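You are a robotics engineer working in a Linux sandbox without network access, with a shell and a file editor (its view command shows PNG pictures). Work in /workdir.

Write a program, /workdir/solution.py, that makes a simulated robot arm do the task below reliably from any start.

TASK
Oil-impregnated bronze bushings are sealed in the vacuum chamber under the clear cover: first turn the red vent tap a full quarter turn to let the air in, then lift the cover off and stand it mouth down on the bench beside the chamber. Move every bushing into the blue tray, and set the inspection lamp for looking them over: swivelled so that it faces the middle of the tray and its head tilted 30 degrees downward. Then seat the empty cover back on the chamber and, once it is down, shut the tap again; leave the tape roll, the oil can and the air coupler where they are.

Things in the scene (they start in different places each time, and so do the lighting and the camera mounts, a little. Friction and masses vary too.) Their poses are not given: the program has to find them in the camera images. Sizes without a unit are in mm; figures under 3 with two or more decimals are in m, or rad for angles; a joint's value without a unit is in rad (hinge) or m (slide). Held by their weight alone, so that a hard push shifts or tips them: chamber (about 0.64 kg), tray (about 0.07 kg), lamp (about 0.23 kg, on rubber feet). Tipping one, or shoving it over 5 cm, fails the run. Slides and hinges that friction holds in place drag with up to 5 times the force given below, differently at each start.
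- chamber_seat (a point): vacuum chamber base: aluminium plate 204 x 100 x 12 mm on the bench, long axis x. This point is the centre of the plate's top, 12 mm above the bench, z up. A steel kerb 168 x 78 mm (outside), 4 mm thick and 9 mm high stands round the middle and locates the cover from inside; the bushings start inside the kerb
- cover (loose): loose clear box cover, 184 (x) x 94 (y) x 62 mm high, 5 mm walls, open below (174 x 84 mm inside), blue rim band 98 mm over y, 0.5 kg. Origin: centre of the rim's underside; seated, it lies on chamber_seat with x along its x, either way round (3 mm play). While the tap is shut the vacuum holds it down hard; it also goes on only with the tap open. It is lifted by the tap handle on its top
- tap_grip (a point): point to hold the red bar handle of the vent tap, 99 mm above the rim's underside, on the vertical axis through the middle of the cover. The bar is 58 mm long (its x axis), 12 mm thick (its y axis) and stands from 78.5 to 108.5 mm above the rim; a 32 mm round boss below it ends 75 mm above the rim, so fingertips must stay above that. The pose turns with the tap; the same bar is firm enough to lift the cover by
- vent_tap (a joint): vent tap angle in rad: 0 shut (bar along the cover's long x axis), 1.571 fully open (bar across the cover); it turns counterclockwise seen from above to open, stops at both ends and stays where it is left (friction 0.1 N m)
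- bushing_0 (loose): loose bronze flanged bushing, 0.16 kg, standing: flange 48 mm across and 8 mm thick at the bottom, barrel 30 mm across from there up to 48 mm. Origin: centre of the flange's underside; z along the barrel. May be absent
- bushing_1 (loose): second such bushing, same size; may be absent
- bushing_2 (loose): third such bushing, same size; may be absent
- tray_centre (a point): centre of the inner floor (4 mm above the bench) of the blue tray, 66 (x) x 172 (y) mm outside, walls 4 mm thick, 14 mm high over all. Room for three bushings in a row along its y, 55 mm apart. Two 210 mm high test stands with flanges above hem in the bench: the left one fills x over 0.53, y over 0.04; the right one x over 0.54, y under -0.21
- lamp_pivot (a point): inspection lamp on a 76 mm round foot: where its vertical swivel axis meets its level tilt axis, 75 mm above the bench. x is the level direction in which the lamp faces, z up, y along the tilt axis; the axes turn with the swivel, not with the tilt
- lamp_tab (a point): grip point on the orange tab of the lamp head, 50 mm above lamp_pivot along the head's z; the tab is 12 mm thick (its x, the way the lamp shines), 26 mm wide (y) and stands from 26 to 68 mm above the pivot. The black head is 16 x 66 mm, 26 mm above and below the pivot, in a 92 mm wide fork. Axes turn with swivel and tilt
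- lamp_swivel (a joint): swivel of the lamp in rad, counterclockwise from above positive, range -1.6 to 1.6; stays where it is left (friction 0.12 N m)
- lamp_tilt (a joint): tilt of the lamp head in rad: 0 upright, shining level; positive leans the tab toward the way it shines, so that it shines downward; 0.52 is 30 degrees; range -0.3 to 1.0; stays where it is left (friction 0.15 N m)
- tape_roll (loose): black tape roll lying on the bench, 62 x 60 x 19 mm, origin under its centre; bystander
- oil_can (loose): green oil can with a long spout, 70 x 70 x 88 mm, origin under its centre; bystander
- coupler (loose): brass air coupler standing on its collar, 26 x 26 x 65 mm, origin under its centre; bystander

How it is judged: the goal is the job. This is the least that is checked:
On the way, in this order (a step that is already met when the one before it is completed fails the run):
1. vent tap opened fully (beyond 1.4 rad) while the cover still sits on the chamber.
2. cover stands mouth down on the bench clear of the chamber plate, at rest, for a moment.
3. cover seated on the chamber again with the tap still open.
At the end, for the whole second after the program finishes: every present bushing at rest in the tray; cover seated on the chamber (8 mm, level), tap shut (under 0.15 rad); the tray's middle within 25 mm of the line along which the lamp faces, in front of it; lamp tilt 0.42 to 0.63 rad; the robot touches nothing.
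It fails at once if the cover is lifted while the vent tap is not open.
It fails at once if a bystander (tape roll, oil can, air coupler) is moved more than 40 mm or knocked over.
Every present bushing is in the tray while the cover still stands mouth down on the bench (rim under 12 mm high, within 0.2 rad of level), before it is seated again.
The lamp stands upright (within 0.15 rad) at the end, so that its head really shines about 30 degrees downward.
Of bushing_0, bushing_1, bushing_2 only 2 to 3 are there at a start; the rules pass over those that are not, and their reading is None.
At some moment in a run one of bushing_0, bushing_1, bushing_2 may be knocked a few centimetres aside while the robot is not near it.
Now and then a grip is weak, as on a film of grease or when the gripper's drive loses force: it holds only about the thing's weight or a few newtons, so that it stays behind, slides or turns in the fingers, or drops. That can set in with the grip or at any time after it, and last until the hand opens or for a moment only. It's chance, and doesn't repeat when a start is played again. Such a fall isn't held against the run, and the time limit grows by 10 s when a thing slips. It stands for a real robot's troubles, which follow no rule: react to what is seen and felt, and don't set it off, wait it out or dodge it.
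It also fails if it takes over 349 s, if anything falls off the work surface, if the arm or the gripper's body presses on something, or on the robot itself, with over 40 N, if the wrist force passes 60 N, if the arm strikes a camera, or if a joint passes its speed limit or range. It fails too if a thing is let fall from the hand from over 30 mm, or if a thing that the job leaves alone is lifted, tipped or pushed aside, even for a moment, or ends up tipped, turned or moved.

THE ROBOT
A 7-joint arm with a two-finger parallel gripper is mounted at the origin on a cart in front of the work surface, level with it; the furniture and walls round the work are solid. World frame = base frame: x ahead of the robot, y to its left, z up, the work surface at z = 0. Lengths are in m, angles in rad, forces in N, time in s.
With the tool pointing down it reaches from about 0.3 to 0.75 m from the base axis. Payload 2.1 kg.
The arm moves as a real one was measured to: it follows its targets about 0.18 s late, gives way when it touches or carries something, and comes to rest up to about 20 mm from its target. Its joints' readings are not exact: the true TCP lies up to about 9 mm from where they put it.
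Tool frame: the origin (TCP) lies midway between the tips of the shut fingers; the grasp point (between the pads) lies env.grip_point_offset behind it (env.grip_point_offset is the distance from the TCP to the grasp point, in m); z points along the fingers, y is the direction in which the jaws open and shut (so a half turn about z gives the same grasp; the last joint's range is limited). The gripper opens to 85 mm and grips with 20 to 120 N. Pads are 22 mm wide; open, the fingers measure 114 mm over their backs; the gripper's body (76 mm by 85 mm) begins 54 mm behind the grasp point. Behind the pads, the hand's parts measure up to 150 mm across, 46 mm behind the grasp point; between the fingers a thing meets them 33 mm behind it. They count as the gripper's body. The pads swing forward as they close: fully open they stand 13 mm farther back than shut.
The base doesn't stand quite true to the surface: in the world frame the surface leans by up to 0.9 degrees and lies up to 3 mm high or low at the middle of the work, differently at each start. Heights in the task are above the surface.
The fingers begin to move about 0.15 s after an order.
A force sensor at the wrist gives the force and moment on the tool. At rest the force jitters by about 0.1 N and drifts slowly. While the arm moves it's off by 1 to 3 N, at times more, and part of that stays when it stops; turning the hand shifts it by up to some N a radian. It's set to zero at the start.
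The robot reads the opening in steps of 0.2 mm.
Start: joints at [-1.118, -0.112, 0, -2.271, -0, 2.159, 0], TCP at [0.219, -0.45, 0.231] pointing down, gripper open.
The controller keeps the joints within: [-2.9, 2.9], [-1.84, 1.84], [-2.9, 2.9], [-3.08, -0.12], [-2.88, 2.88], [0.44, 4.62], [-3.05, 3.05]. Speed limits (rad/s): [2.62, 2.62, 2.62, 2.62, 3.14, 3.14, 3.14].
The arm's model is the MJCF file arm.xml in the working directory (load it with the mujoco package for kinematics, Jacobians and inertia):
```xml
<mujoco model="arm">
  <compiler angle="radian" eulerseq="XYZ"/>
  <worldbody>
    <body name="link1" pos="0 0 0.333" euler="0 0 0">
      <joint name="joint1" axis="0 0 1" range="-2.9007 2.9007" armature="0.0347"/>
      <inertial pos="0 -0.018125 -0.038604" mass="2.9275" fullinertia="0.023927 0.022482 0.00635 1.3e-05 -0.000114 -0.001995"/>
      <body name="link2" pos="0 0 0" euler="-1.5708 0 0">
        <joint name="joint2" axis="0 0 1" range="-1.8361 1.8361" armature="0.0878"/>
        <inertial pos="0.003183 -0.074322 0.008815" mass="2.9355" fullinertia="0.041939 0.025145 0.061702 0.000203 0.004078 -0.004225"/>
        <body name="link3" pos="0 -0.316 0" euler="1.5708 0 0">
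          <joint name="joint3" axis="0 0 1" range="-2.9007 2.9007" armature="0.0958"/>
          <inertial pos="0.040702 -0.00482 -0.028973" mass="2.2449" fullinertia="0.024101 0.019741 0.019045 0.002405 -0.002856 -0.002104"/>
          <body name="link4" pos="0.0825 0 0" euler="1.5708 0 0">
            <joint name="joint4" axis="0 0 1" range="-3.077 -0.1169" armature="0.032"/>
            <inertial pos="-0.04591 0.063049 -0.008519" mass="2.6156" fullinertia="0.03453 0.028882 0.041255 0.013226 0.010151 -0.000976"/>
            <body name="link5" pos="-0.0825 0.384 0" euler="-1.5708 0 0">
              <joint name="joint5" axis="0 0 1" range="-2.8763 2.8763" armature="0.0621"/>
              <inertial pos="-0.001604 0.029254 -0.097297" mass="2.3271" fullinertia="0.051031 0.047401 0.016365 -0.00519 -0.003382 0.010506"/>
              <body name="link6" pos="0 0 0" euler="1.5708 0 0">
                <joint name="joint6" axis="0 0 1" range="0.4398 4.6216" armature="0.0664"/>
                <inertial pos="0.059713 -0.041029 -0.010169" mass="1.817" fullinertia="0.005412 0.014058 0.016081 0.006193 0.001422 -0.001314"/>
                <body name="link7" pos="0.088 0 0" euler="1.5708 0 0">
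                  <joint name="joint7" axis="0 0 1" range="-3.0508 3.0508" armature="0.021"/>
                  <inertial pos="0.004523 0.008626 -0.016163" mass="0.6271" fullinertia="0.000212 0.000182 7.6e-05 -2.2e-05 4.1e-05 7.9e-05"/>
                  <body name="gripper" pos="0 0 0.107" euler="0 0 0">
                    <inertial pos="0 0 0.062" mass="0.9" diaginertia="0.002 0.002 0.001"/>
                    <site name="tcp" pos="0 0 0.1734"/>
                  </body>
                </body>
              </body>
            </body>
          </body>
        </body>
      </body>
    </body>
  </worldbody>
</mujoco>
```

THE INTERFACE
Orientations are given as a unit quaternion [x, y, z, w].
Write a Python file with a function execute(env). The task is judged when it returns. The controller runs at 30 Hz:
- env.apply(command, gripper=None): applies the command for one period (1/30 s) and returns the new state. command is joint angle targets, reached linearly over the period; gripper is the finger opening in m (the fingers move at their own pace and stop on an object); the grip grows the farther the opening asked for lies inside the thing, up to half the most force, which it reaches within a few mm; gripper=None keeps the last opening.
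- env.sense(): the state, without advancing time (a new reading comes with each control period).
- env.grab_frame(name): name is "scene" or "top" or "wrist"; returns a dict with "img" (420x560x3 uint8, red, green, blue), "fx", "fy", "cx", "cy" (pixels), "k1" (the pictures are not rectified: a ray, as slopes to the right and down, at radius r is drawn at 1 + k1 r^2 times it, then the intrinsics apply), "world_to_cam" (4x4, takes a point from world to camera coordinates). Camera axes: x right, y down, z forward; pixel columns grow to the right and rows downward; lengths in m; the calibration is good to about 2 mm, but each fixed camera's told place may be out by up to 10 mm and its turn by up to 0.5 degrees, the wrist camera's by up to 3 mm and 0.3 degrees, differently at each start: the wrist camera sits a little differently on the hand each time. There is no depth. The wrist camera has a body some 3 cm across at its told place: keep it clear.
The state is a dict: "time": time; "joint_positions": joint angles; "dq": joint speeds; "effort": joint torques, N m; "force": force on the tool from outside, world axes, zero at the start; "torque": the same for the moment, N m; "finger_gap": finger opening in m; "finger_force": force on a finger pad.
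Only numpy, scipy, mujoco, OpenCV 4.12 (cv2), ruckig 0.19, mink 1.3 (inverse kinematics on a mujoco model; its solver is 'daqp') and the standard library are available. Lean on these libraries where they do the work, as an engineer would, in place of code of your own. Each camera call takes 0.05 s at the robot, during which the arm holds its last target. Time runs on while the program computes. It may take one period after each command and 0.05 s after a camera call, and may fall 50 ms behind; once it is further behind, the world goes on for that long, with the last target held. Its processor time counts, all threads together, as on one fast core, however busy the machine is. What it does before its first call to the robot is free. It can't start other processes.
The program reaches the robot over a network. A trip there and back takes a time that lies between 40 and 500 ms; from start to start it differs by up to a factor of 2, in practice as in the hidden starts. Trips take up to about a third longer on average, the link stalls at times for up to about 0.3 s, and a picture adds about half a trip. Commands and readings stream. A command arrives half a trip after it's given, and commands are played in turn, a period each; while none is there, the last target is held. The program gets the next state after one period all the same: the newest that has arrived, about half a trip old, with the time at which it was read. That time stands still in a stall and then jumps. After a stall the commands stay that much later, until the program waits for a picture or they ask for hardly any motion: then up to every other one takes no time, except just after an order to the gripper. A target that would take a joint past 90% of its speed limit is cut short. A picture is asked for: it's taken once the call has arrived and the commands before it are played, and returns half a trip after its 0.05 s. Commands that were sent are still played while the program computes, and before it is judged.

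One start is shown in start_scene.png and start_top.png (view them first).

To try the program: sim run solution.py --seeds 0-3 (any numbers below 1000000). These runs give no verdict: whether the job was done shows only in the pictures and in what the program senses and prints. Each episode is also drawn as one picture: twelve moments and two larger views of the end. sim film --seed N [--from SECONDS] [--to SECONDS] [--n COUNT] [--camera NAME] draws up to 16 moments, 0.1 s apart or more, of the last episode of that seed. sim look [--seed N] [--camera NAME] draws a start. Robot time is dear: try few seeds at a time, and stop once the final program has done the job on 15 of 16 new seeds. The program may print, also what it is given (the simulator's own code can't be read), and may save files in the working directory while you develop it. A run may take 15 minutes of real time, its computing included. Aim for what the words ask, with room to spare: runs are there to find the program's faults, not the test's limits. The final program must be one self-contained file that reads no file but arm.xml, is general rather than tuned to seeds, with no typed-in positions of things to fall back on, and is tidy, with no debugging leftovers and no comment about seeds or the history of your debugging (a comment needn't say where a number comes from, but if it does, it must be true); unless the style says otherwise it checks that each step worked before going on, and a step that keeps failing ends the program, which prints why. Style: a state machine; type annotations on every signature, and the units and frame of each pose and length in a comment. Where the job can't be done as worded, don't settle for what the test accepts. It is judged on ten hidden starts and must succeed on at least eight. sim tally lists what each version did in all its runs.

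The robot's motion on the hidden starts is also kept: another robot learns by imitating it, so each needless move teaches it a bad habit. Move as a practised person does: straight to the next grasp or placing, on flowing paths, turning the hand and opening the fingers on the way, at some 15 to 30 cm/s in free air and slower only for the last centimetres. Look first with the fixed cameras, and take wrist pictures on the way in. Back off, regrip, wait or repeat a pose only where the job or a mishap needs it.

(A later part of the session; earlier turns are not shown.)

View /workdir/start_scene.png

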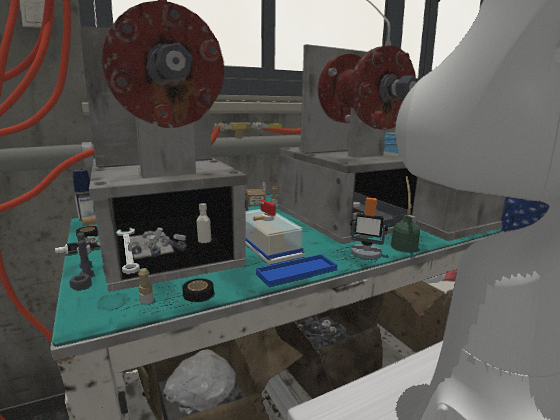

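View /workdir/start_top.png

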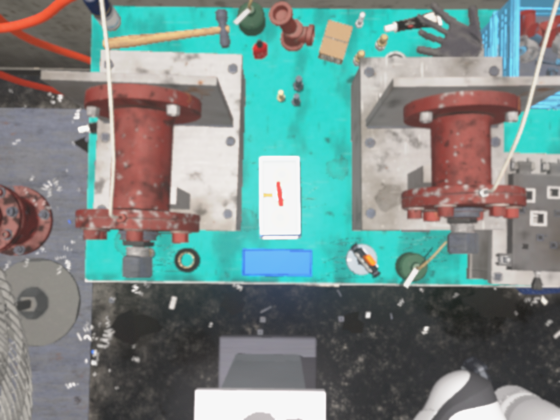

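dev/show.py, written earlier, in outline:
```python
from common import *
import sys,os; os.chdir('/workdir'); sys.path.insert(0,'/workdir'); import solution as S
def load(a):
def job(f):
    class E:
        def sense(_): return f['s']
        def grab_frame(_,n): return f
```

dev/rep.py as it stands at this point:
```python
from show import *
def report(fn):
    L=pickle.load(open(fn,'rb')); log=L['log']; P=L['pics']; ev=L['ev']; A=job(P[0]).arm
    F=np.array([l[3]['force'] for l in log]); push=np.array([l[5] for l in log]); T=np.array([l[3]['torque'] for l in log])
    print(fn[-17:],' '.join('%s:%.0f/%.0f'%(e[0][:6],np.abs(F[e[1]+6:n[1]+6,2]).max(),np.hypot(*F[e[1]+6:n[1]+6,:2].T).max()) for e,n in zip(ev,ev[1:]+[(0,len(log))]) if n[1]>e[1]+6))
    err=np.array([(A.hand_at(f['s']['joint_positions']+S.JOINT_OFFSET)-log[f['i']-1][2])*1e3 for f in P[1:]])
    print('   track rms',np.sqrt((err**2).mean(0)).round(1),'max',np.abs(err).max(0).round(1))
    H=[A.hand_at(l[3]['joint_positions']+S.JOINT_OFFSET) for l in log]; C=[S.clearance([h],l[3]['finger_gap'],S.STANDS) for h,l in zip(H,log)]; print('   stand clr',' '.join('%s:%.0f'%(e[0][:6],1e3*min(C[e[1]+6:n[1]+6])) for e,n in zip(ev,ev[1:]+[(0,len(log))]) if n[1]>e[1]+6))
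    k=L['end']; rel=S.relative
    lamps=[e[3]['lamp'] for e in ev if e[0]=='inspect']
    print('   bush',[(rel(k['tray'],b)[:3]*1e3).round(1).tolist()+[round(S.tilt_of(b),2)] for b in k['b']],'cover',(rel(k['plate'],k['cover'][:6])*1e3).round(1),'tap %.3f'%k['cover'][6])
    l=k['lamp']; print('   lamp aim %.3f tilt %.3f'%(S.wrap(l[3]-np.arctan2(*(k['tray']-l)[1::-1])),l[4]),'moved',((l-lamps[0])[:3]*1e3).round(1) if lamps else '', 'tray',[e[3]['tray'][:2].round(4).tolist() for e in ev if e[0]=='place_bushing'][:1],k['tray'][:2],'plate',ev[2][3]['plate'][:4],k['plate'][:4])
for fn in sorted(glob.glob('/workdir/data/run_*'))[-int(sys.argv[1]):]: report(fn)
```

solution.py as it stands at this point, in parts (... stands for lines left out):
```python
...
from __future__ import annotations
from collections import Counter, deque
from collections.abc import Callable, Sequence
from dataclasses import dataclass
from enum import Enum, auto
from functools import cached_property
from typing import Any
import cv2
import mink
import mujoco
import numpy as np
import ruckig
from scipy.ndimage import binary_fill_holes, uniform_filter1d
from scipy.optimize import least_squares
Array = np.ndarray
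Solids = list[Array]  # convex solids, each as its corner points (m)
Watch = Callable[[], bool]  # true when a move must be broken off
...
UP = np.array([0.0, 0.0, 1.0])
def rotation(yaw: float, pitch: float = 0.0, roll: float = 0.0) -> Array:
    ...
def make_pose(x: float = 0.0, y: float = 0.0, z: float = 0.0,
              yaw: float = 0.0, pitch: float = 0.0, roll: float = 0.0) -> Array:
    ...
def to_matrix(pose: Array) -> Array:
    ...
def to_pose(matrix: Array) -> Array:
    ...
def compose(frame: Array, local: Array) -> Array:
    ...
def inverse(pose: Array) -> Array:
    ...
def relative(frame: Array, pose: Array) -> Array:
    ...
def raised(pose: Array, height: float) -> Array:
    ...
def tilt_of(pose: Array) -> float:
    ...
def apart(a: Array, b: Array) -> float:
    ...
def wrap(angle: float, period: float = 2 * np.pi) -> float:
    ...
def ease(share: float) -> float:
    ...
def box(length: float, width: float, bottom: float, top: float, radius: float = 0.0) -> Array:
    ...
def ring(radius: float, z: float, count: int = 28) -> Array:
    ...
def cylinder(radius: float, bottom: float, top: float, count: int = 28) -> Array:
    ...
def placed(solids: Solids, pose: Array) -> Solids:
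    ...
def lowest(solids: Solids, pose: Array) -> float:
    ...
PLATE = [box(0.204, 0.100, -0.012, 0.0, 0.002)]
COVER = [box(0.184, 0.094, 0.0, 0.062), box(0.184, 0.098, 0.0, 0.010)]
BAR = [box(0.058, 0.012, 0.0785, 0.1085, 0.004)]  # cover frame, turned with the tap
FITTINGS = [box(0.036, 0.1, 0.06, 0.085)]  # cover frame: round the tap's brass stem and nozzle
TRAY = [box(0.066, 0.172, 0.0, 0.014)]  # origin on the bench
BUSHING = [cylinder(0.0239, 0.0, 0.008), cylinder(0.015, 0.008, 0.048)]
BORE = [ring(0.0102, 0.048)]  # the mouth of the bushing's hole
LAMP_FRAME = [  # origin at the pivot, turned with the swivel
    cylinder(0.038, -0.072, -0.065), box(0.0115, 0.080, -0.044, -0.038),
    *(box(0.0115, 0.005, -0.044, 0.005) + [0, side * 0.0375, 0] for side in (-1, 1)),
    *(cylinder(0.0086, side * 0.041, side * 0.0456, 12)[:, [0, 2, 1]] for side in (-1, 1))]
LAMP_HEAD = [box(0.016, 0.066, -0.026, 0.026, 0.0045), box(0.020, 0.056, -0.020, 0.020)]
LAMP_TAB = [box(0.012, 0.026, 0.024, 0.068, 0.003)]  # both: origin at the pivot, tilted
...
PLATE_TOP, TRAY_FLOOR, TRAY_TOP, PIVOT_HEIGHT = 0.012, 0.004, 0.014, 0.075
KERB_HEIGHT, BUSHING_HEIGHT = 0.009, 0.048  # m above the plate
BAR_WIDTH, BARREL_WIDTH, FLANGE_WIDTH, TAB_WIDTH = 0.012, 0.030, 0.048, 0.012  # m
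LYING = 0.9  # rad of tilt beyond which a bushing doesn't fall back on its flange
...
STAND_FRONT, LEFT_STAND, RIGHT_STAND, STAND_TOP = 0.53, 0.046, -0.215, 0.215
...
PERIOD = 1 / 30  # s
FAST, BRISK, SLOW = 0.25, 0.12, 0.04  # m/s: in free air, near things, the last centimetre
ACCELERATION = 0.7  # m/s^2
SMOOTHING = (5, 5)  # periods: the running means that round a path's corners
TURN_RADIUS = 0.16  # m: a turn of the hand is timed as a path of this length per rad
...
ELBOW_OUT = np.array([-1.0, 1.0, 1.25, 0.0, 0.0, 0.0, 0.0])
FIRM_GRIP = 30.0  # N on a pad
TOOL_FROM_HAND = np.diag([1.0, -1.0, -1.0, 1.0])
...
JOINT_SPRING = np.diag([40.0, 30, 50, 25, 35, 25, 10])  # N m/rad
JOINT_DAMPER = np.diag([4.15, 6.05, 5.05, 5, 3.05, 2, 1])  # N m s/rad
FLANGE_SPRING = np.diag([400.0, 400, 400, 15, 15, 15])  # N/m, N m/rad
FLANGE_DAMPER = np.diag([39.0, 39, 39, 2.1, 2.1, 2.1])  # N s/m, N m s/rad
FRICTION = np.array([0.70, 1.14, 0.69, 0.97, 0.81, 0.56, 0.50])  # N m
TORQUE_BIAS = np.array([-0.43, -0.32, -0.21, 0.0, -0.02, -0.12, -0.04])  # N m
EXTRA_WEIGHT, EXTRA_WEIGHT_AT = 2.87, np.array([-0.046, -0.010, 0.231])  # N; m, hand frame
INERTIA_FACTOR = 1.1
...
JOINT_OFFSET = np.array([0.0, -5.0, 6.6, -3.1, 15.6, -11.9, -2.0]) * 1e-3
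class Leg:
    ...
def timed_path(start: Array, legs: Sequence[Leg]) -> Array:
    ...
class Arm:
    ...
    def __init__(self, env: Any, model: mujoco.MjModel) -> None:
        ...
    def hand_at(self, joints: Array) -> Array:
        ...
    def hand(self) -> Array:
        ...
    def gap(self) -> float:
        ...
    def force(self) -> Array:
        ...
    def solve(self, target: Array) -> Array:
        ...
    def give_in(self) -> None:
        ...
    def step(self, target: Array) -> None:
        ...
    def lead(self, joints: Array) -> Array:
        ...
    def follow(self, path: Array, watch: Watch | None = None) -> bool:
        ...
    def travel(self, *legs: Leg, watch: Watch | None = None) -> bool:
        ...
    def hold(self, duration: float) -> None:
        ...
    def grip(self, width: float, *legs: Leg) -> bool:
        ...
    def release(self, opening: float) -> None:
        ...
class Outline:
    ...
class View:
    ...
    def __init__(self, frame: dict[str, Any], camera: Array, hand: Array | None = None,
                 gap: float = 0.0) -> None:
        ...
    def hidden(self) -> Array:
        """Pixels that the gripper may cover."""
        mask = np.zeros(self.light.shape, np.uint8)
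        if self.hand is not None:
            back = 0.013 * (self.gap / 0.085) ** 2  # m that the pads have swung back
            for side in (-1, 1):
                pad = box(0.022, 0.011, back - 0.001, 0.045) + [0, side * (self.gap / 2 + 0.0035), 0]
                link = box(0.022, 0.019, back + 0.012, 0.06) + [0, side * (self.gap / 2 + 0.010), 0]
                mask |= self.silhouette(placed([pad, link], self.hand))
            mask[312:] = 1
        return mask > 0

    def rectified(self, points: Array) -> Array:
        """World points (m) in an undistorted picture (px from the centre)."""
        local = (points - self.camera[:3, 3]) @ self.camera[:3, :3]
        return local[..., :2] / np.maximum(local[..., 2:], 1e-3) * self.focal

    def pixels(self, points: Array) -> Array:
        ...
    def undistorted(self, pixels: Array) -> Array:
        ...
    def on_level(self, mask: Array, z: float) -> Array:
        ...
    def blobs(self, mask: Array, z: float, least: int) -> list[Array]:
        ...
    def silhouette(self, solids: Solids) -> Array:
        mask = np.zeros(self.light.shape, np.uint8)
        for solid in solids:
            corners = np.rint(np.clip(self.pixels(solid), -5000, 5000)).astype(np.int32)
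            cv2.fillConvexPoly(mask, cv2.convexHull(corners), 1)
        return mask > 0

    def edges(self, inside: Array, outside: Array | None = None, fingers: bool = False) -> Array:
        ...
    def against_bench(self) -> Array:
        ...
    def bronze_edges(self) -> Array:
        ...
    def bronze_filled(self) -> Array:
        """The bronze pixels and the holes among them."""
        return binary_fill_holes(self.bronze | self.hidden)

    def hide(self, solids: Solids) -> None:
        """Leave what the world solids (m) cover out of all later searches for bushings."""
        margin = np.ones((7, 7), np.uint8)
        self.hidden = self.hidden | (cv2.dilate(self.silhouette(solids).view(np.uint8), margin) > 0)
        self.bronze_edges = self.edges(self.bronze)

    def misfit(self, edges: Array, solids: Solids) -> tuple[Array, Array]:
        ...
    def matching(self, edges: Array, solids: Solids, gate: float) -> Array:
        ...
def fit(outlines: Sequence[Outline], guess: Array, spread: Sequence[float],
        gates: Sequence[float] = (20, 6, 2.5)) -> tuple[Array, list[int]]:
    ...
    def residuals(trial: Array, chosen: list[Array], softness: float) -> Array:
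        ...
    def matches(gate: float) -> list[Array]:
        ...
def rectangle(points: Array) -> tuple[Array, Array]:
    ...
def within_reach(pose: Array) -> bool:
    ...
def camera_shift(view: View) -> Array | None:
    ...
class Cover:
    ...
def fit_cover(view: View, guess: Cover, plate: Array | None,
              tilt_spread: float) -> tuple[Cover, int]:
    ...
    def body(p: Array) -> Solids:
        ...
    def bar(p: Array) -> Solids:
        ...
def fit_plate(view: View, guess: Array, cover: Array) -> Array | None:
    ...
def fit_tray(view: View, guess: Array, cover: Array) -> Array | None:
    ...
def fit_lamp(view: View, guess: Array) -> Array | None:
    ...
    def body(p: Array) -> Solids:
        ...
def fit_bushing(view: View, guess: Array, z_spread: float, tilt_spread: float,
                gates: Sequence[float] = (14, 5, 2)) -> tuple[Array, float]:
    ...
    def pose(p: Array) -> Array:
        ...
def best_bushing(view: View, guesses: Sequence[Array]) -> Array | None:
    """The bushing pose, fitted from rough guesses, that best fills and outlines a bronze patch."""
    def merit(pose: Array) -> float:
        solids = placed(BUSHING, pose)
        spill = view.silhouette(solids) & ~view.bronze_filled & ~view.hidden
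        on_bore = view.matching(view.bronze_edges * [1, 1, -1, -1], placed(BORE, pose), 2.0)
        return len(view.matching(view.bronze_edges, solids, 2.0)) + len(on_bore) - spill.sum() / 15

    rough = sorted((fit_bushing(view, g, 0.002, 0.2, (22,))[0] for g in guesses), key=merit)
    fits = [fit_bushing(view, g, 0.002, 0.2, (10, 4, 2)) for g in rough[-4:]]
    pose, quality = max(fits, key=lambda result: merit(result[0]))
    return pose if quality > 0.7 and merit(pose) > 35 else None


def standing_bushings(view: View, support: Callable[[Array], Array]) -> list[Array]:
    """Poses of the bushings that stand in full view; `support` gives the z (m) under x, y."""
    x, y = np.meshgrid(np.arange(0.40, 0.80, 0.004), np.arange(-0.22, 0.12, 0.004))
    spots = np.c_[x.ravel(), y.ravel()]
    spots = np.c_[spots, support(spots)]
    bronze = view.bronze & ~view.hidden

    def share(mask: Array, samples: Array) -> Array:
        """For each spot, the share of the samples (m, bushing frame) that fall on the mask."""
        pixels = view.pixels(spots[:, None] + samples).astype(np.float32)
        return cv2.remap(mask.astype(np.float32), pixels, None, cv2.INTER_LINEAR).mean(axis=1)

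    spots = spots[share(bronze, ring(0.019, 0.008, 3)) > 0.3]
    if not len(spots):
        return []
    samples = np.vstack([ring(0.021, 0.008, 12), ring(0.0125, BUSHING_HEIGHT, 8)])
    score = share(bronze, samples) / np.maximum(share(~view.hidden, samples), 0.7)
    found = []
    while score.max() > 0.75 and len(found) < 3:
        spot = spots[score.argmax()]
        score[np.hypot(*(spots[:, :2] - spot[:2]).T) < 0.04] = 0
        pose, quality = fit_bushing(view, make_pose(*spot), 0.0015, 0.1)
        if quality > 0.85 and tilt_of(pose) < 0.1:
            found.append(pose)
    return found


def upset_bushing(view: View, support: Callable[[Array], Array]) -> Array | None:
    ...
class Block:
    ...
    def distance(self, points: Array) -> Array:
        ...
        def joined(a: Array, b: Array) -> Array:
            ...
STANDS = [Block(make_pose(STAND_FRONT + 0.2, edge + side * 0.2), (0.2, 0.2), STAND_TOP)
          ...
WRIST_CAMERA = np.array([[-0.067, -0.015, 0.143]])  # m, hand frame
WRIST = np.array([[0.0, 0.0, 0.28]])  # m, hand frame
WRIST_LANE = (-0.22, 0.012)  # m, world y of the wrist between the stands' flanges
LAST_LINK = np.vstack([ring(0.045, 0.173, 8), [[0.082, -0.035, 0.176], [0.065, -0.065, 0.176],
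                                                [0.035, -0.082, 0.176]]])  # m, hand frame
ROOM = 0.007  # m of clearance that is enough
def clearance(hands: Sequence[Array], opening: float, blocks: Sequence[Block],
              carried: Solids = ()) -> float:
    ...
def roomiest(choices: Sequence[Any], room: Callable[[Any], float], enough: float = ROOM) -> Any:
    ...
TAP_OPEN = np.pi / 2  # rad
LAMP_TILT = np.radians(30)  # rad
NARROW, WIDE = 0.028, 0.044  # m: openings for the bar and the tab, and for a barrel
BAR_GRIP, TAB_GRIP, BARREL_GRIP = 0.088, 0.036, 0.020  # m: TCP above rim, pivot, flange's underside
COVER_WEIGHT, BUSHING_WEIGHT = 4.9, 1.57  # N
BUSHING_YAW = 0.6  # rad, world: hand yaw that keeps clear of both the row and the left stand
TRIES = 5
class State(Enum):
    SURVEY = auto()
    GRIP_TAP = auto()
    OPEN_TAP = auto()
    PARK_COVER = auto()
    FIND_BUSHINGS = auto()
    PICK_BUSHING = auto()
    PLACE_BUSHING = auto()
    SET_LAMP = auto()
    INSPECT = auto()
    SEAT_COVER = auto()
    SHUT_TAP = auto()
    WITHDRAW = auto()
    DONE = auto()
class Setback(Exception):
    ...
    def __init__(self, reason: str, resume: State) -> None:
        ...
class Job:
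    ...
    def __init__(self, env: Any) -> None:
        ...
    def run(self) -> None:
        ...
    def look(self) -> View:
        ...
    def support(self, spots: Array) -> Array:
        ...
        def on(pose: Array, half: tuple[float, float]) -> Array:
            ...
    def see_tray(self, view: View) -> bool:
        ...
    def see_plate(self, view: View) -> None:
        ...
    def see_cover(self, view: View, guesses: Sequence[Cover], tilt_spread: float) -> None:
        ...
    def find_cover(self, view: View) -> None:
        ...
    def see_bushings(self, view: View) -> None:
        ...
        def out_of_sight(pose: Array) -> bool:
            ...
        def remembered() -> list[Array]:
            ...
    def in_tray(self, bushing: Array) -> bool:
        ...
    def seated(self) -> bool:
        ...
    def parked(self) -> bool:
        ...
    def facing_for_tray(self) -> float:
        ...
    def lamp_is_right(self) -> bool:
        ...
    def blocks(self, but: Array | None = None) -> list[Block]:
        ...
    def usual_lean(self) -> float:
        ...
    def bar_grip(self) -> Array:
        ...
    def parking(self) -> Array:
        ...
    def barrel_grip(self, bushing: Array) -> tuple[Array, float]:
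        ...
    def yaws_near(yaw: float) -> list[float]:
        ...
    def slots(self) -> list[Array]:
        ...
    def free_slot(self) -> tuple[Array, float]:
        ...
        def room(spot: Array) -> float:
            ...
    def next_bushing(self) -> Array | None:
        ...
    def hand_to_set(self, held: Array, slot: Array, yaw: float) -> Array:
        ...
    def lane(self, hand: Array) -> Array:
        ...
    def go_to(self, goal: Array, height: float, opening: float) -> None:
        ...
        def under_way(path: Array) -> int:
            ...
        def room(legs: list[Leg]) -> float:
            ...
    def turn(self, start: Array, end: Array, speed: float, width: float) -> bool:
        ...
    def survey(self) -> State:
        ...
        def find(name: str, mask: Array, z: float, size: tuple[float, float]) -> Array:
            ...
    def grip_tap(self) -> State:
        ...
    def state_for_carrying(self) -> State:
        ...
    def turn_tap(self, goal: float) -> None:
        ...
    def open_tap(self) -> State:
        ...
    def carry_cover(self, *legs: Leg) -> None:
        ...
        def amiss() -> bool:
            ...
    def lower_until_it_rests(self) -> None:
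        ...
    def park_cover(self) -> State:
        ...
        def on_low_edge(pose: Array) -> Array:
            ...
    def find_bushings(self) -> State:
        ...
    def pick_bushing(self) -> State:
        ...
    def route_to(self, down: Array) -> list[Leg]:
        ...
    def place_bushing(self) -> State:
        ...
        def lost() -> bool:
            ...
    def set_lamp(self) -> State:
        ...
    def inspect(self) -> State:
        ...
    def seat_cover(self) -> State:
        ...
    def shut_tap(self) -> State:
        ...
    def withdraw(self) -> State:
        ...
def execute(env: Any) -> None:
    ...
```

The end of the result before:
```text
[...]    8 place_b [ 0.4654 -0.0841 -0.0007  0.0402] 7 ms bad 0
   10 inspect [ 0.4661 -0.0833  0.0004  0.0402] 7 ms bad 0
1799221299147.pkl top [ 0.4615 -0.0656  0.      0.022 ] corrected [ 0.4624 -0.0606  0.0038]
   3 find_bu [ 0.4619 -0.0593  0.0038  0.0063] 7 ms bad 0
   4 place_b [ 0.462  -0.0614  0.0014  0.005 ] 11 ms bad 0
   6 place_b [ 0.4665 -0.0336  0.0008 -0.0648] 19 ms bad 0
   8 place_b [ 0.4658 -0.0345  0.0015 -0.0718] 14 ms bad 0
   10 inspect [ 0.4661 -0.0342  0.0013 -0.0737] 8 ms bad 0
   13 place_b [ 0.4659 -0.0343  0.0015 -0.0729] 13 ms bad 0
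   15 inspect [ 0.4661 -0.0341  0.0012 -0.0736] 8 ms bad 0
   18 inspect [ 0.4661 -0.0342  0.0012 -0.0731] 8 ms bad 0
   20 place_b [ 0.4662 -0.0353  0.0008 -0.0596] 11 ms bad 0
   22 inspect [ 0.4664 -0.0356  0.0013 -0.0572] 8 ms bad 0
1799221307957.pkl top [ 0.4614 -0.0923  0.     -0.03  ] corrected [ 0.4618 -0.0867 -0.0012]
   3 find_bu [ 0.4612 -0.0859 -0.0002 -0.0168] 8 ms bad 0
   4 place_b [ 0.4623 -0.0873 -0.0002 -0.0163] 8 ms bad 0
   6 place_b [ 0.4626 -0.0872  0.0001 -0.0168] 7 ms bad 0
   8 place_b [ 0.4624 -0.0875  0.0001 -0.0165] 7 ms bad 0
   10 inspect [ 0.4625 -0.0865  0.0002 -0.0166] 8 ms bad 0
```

```bash
cd /workdir/dev; cat > w4.py <<'E'
from show import *
import time
L=load('1799221299147'); ims=[]
for n in (8,10,11,12,13,15,16,18,19,20,22):
    f=L['pics'][n]; j=job(f); v=j.look(); j.tray=S.make_pose(.4661,-.0342,.0012,-.073); im=cv2.resize(f['img'],None,fx=1.1,fy=1.1)
    t=time.process_time(); out=[]
    if f['st']=='place_bushing':
        g=S.compose(v.hand,j.held); b,q=S.fit_bushing(v,g,.003,.06); print('  held',j.held,S.relative(v.hand,b),q)
        if q<.8:
            gs=[S.compose(g,S.compose(S.make_pose(z=.03,yaw=a,pitch=t_),S.make_pose(z=-.03-sl))) for sl in(0,.012) for a,t_ in[(0,0),(0,.3),(1.57,.3),(3.14,.3),(-1.57,.3)]]
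            b=S.best_bushing(v,gs); print('  held2',b is not None and S.relative(v.hand,b))
        if b is not None: v.hide(S.placed(S.BUSHING,b)); draw(v,im,S.placed(S.BUSHING,b),(255,0,0),1.1)
    seen=S.standing_bushings(v,j.support)
    v.hide([*S.placed(S.LAMP_TAB,j.lamp),*S.placed(S.FITTINGS,j.cover.pose),*(s for b in seen for s in S.placed(S.BUSHING,b))])
    for b in seen: draw(v,im,S.placed(S.BUSHING,b),(255,255,255),1.1)
    for _ in range(3-len(seen)):
        u=S.upset_bushing(v,j.support)
        if u is None: break
        out.append(u); v.hide(S.placed(S.BUSHING,u)); draw(v,im,S.placed(S.BUSHING,u),(255,0,255),1.1)
    r=lambda b:np.r_[S.relative(j.tray,b)[:3]*1e3,S.tilt_of(b)].round(2).tolist()
    print(n,[r(b) for b in seen],'upset',[r(b) for b in out],'%.2f s'%(time.process_time()-t)); ims.append(im)
save('a',tile(ims,3))
E
python w4.py
```

View /workdir/pics/a.png

```text
  held [-0.0013  0.     -0.0201  0.      0.0088  0.    ] [-0.0012  0.0004 -0.0182 -0.      0.0009  0.0053] 1.0
8 [] upset [[-4.99, -74.16, 10.75, 0.25]] 0.40 s
10 [[0.47, -25.22, 1.45, 0.01], [2.35, 60.19, 1.21, 0.01]] upset [[-4.16, -71.69, 1.58, 0.18]] 0.37 s
11 [] upset [[-4.5, -74.54, 9.58, 0.33], [0.93, -24.5, 1.48, 0.01]] 0.63 s
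12 [[0.72, -26.61, 2.13, 0.01], [2.71, 58.41, 2.05, 0.01]] upset [[-4.72, -76.3, 10.07, 0.33]] 0.44 s
  held [-0.0005  0.     -0.0203  0.      0.0073  0.    ] [-0.0015 -0.0009 -0.0181 -0.      0.0044  0.0042] 1.0
13 [[0.68, -26.0, 2.6, 0.01]] upset [[-4.69, -75.85, 10.25, 0.33]] 0.42 s
15 [[0.5, -25.16, 1.55, 0.01], [-0.39, 30.01, 0.89, 0.01]] upset [[-4.92, -74.11, 6.11, 0.34]] 0.37 s
16 [] upset [[-4.54, -74.52, 9.85, 0.33], [0.93, -24.52, 1.37, 0.01]] 0.63 s
18 [[0.4, -25.3, 1.78, 0.01], [-0.38, 29.95, 1.03, 0.01]] upset [[-5.0, -74.19, 6.61, 0.34]] 0.38 s
19 [] upset [[-4.63, -74.55, 10.29, 0.33], [0.94, -24.65, 1.54, 0.01]] 0.63 s
  held [ 0.0006  0.     -0.0218  0.     -0.1576  0.    ] [ 0.0046 -0.0042 -0.0154  0.     -0.0051 -0.0656] 0.9722222222222222
20 [] upset [] 0.05 s
22 [[1.72, -23.7, 1.77, 0.01], [-0.34, 28.2, 1.25, 0.01]] upset [[4.12, -72.65, 3.63, 0.32]] 0.39 s
```

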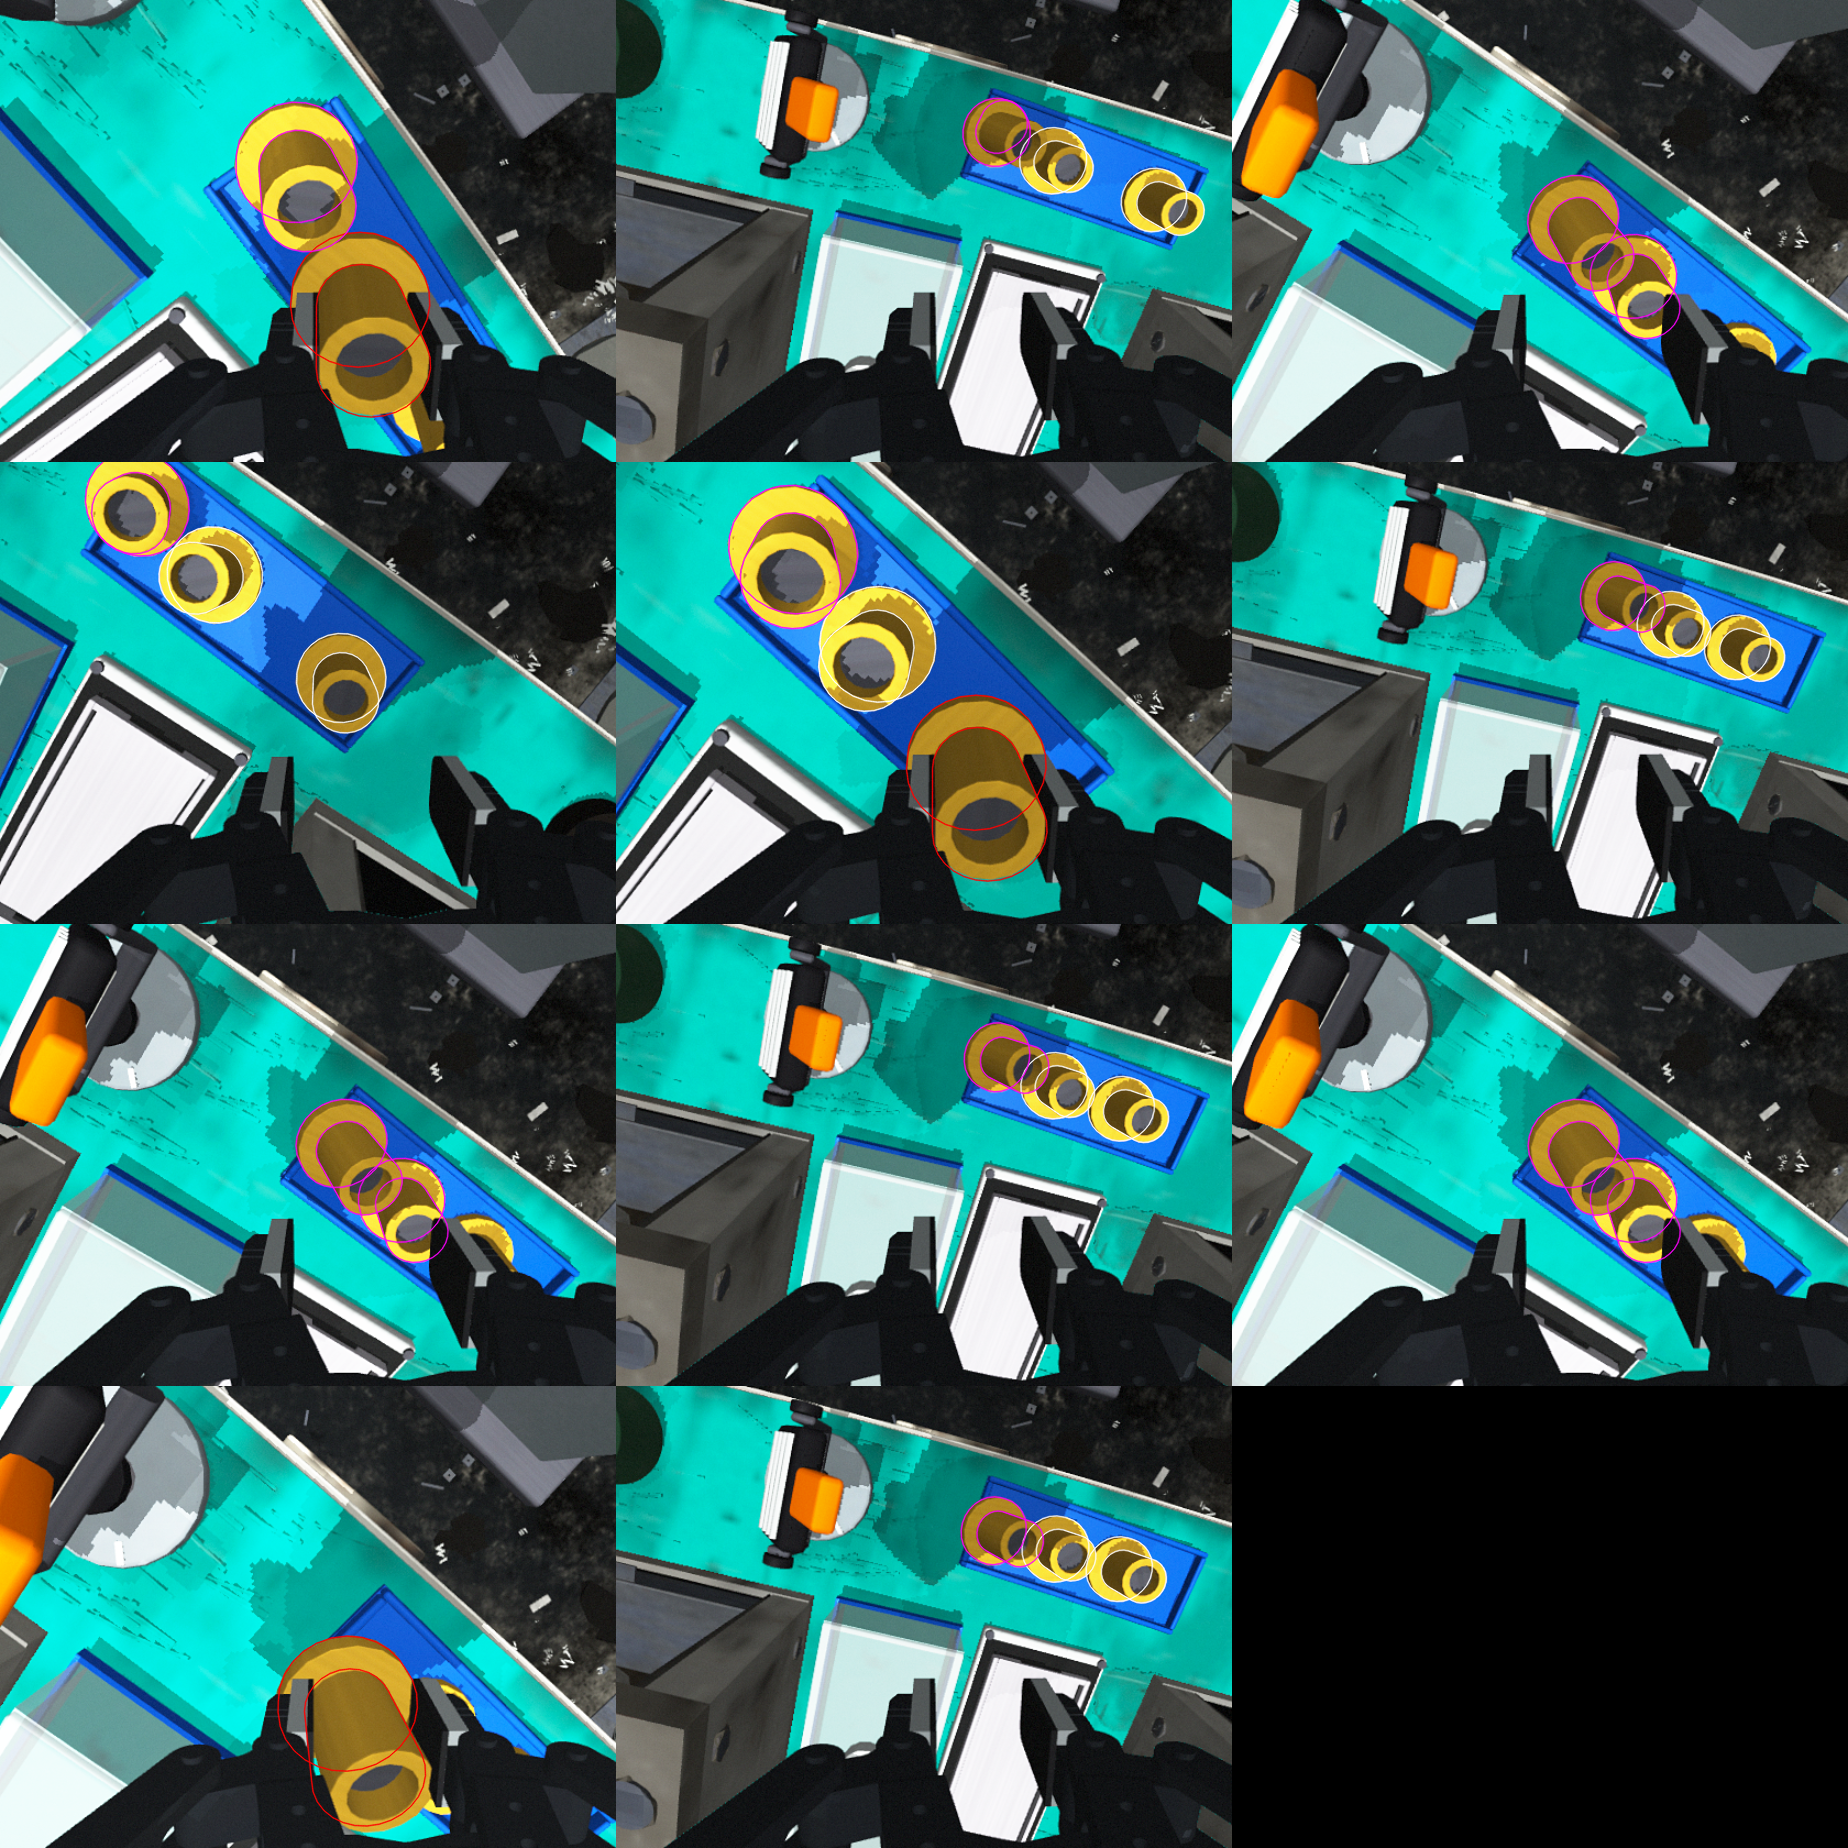

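```bash
cd /workdir; cat > dev/ed.py <<'E'
s=open('/workdir/solution.py').read()
def rep(a,b,n=1):
    global s
    assert s.count(a)==n,(s.count(a),a); s=s.replace(a,b)
def between(a,b,new):
    global s
    i=s.index(a); k=s.index(b,i); s=s[:i]+new+s[k:]
def write(): open('/workdir/solution.py','w').write(s)
E
cat > dev/edit2.py <<'E'
from ed import *
between('''        mask = np.zeros(self.light.shape, np.uint8)
        if self.hand is not None:''','    def rectified(','''        if self.hand is None:
            return np.zeros(self.light.shape, bool)
        mask = ~self.silhouette(placed([box(0.04, self.gap, 0.0, 0.03)], self.hand))
        mask[:312], mask[385:] = False, True  # rows: above the knuckles, and behind the palm
        back = 0.013 * (self.gap / 0.085) ** 2  # m that the pads have swung back
        for side in (-1, 1):
            pad = box(0.022, 0.011, back - 0.001, 0.045) + [0, side * (self.gap / 2 + 0.0035), 0]
            link = box(0.022, 0.019, back + 0.012, 0.06) + [0, side * (self.gap / 2 + 0.010), 0]
            mask |= self.silhouette(placed([pad, link], self.hand))
        return mask

''')
rep('''        self.hidden = self.hidden | (cv2.dilate(self.silhouette(solids).view(np.uint8), margin) > 0)
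        self.bronze_edges = self.edges(self.bronze)
''','''        self.hidden = self.hidden | (cv2.dilate(self.silhouette(solids).view(np.uint8), margin) > 0)
        self.bronze_edges = self.edges(self.bronze)
''')
rep('''def standing_bushings(''','''def held_bushing(view: View, guess: Array) -> Array | None:
    """Pose of the bushing in the fingers, which may have slid down or turned from `guess`."""
    pose, quality = fit_bushing(view, guess, 0.003, 0.06)
    if quality > 0.95 and tilt_of(relative(guess, pose)) < 0.05 and apart(guess, pose) < 0.004:
        return pose
    turns = [make_pose(), *(make_pose(yaw=yaw, pitch=0.3) for yaw in np.arange(4) * np.pi / 2)]
    return best_bushing(view, [compose(raised(compose(guess, turn + make_pose(z=0.03)), -slide),
                                       make_pose(z=-0.03))
                               for slide in (0.0, 0.012) for turn in turns])


def standing_bushings(''')
write()
E
cd dev; python edit2.py; cat > w5.py <<'E'
from show import *
import time
ims=[]
for fn in sorted(glob.glob('/workdir/data/run_*'))[2:]:
  L=pickle.load(open(fn,'rb'))
  for n,f in enumerate(L['pics']):
    if f['st']!='place_bushing': continue
    j=job(f); v=j.look(); t=time.process_time(); g=S.compose(v.hand,j.held); b=S.held_bushing(v,g)
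    print(n,j.held[:3],None if b is None else S.relative(v.hand,b),'%.2f'%(time.process_time()-t))
    if '299147' in fn and n in(4,8,20):
        im=f['img'].copy(); im[v.hidden]//=2; im[v.hidden,0]+=60; im=cv2.resize(im,None,fx=2,fy=2); draw(v,im,S.placed(S.BUSHING+S.BORE,b),(255,0,0),2); ims.append(im[300:,400:950])
save('a',tile(ims,3))
E
python w5.py
```

View /workdir/pics/a.png

```text
4 [-0.0007  0.     -0.02  ] [-0.0002  0.0003 -0.019  -0.     -0.0044  0.0024] 0.03
6 [-0.0005  0.     -0.0212] [ 0.      0.0003 -0.0207  0.     -0.0045  0.0043] 0.03
4 [-0.0005  0.     -0.0202] [ 0.0002 -0.0005 -0.0208  0.     -0.0061 -0.0078] 0.03
6 [-0.0011  0.     -0.0202] [-0.0005 -0.0007 -0.0208  0.     -0.0059 -0.0083] 0.03
8 [-0.0005  0.     -0.0198] [-0.0004 -0.0003 -0.0205 -0.     -0.0074 -0.008 ] 0.02
4 [-0.001  0.    -0.02 ] [-0.0003  0.001  -0.0199  0.      0.017   0.001 ] 0.03
6 [-0.0012  0.     -0.0199] [-0.0011  0.0001 -0.0209  0.      0.017   0.0023] 0.02
4 [-0.0011  0.     -0.0199] [-0.0008  0.0014 -0.02    0.      0.0186 -0.0019] 0.03
6 [-0.001   0.     -0.0197] [-0.0013  0.0009 -0.0204  0.      0.0173 -0.0034] 0.03
4 [-0.0006  0.     -0.0202] [-0.0002  0.0018 -0.0214 -0.     -0.0052  0.0019] 0.03
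6 [-0.0006  0.     -0.0202] [ 0.      0.0026 -0.0206  0.     -0.0071  0.0034] 0.03
4 [-0.0009  0.     -0.0201] [ 0.0015  0.0016 -0.024   0.     -0.0341 -0.0016] 0.03
6 [-0.0009  0.     -0.0202] [ 0.0002  0.0027 -0.0202 -0.     -0.0018  0.0055] 0.03
8 [-0.0008  0.     -0.0199] [-0.001   0.0018 -0.0206 -0.     -0.0027 -0.0008] 0.03
4 [-0.0013  0.     -0.0202] [-0.0006  0.0006 -0.0187 -0.      0.0134  0.0013] 0.03
6 [-0.0014  0.     -0.0203] [-0.0014  0.0004 -0.0204  0.      0.0148  0.002 ] 0.02
8 [-0.0013  0.     -0.0201] [-0.0009  0.0005 -0.02   -0.      0.0112  0.0009] 0.03
13 [-0.0005  0.     -0.0203] [-0.0012 -0.0007 -0.0198  0.      0.0145  0.0006] 0.03
20 [ 0.0006  0.     -0.0218] [ 0.006  -0.0029 -0.0168  3.1101  0.234  -0.2556] 0.32
4 [-0.0008  0.     -0.0201] [-0.0005  0.0003 -0.0198 -0.      0.0143  0.0026] 0.03
6 [-0.0008  0.     -0.0198] [-0.0004  0.0011 -0.0199 -0.      0.0128  0.0012] 0.03
8 [-0.0011  0.     -0.0195] [-0.0016  0.0005 -0.0209 -0.      0.0141  0.0026] 0.03
```

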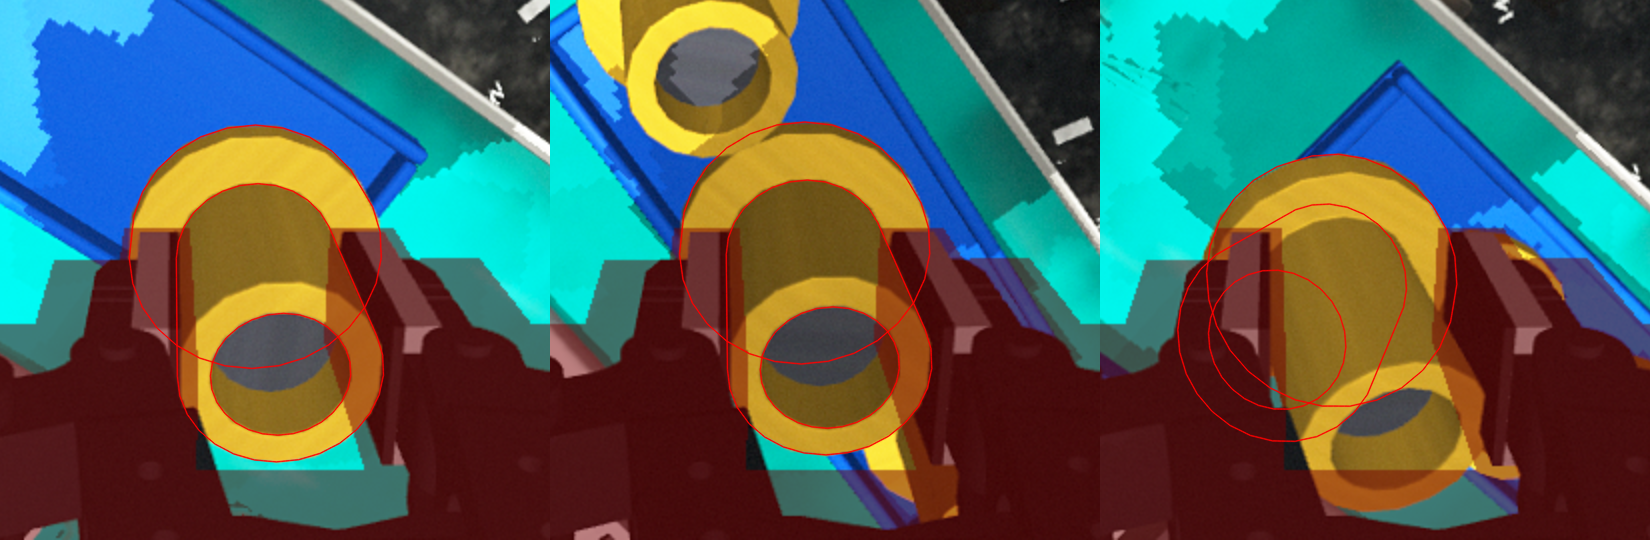

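```bash
cd /workdir/dev; cat > edit3.py <<'E'
from ed import *
rep('''        spill = view.silhouette(solids) & ~view.bronze_filled & ~view.hidden
        on_bore = view.matching(view.bronze_edges * [1, 1, -1, -1], placed(BORE, pose), 2.0)
        return len(view.matching(view.bronze_edges, solids, 2.0)) + len(on_bore) - spill.sum() / 15
''','''        filled = view.bronze_filled[view.silhouette(solids) & ~view.hidden]
        on_bore = view.matching(view.bronze_edges * [1, 1, -1, -1], placed(BORE, pose), 2.0)
        return (len(view.matching(view.bronze_edges, solids, 2.0)) + len(on_bore)
                + filled.sum() / 60 - (~filled).sum() / 15)
''')
rep("merit(pose) > 35","merit(pose) > 60")
rep("mask[385:]","mask[398:]")
rep("binary_fill_holes(self.bronze | self.hidden)","binary_fill_holes(self.bronze)")
write()
E
python edit3.py; python w4.py | grep -v held; python w5.py | grep -E '^(20|13)'
```

View /workdir/pics/a.png

```text
8 [] upset [[-4.99, -74.16, 10.75, 0.25]] 0.43 s
10 [[0.47, -25.22, 1.45, 0.01], [2.35, 60.19, 1.21, 0.01]] upset [[-4.16, -71.69, 1.58, 0.18]] 0.41 s
11 [] upset [[-4.5, -74.54, 9.58, 0.33], [0.93, -24.5, 1.48, 0.01]] 0.69 s
12 [[0.72, -26.61, 2.13, 0.01], [2.71, 58.41, 2.05, 0.01]] upset [[-4.72, -76.3, 10.07, 0.33]] 0.48 s
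13 [[0.68, -26.0, 2.6, 0.01]] upset [[-4.69, -75.85, 10.25, 0.33]] 0.47 s
15 [[0.5, -25.16, 1.55, 0.01], [-0.39, 30.01, 0.89, 0.01]] upset [[-4.92, -74.11, 6.11, 0.34]] 0.41 s
16 [] upset [[-4.54, -74.52, 9.85, 0.33], [0.93, -24.52, 1.37, 0.01]] 0.67 s
18 [[0.4, -25.3, 1.78, 0.01], [-0.38, 29.95, 1.03, 0.01]] upset [[-5.0, -74.19, 6.61, 0.34]] 0.41 s
19 [] upset [[-4.63, -74.55, 10.29, 0.33], [0.94, -24.65, 1.54, 0.01]] 0.69 s
20 [] upset [] 0.37 s
22 [[1.72, -23.7, 1.77, 0.01], [-0.34, 28.2, 1.25, 0.01]] upset [[4.07, -72.88, 5.97, 0.31]] 0.42 s
13 [-0.0005  0.     -0.0203] [-0.0012 -0.0007 -0.0198  0.      0.0145  0.0006] 0.03
20 [ 0.0006  0.     -0.0218] [ 0.006  -0.0029 -0.0168  3.1101  0.234  -0.2556] 0.30
```

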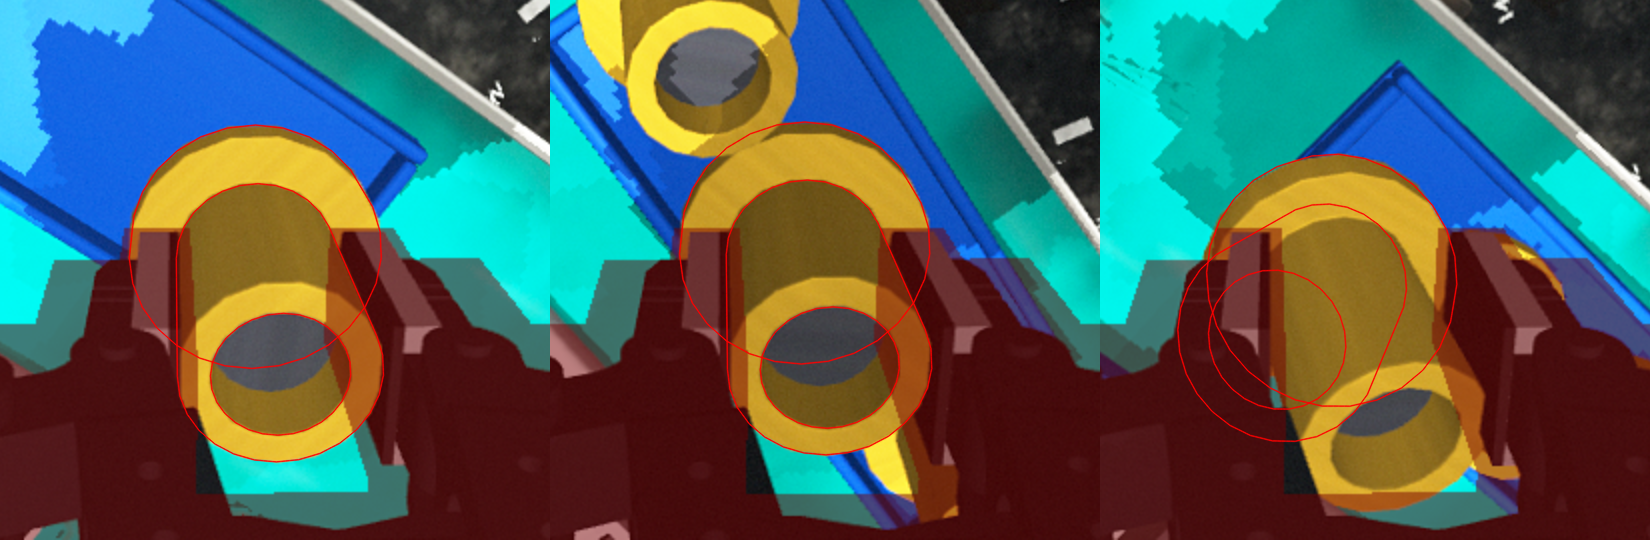

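```bash
cd /workdir/dev; cat > edit4.py <<'E'
from ed import *
between('''    turns = [make_pose(), *''','''def standing_bushings(''','''    turns = [make_pose(pitch=pitch, roll=roll) for pitch in (-0.4, -0.2, 0.0, 0.2, 0.4)
             for roll in (-0.12, 0.12)]
    return best_bushing(view, [raised(guess, -0.01), raised(guess, -0.02),
                               *(compose(pose, turn) for turn in turns)])


''')
write()
E
python edit4.py;  python w5.py | grep -E '^(20|13)'
```

View /workdir/pics/a.png

```text
13 [-0.0005  0.     -0.0203] [-0.0012 -0.0007 -0.0198  0.      0.0145  0.0006] 0.03
20 [ 0.0006  0.     -0.0218] [ 0.0039 -0.0051 -0.0184  0.009   0.174  -0.1937] 0.36
```

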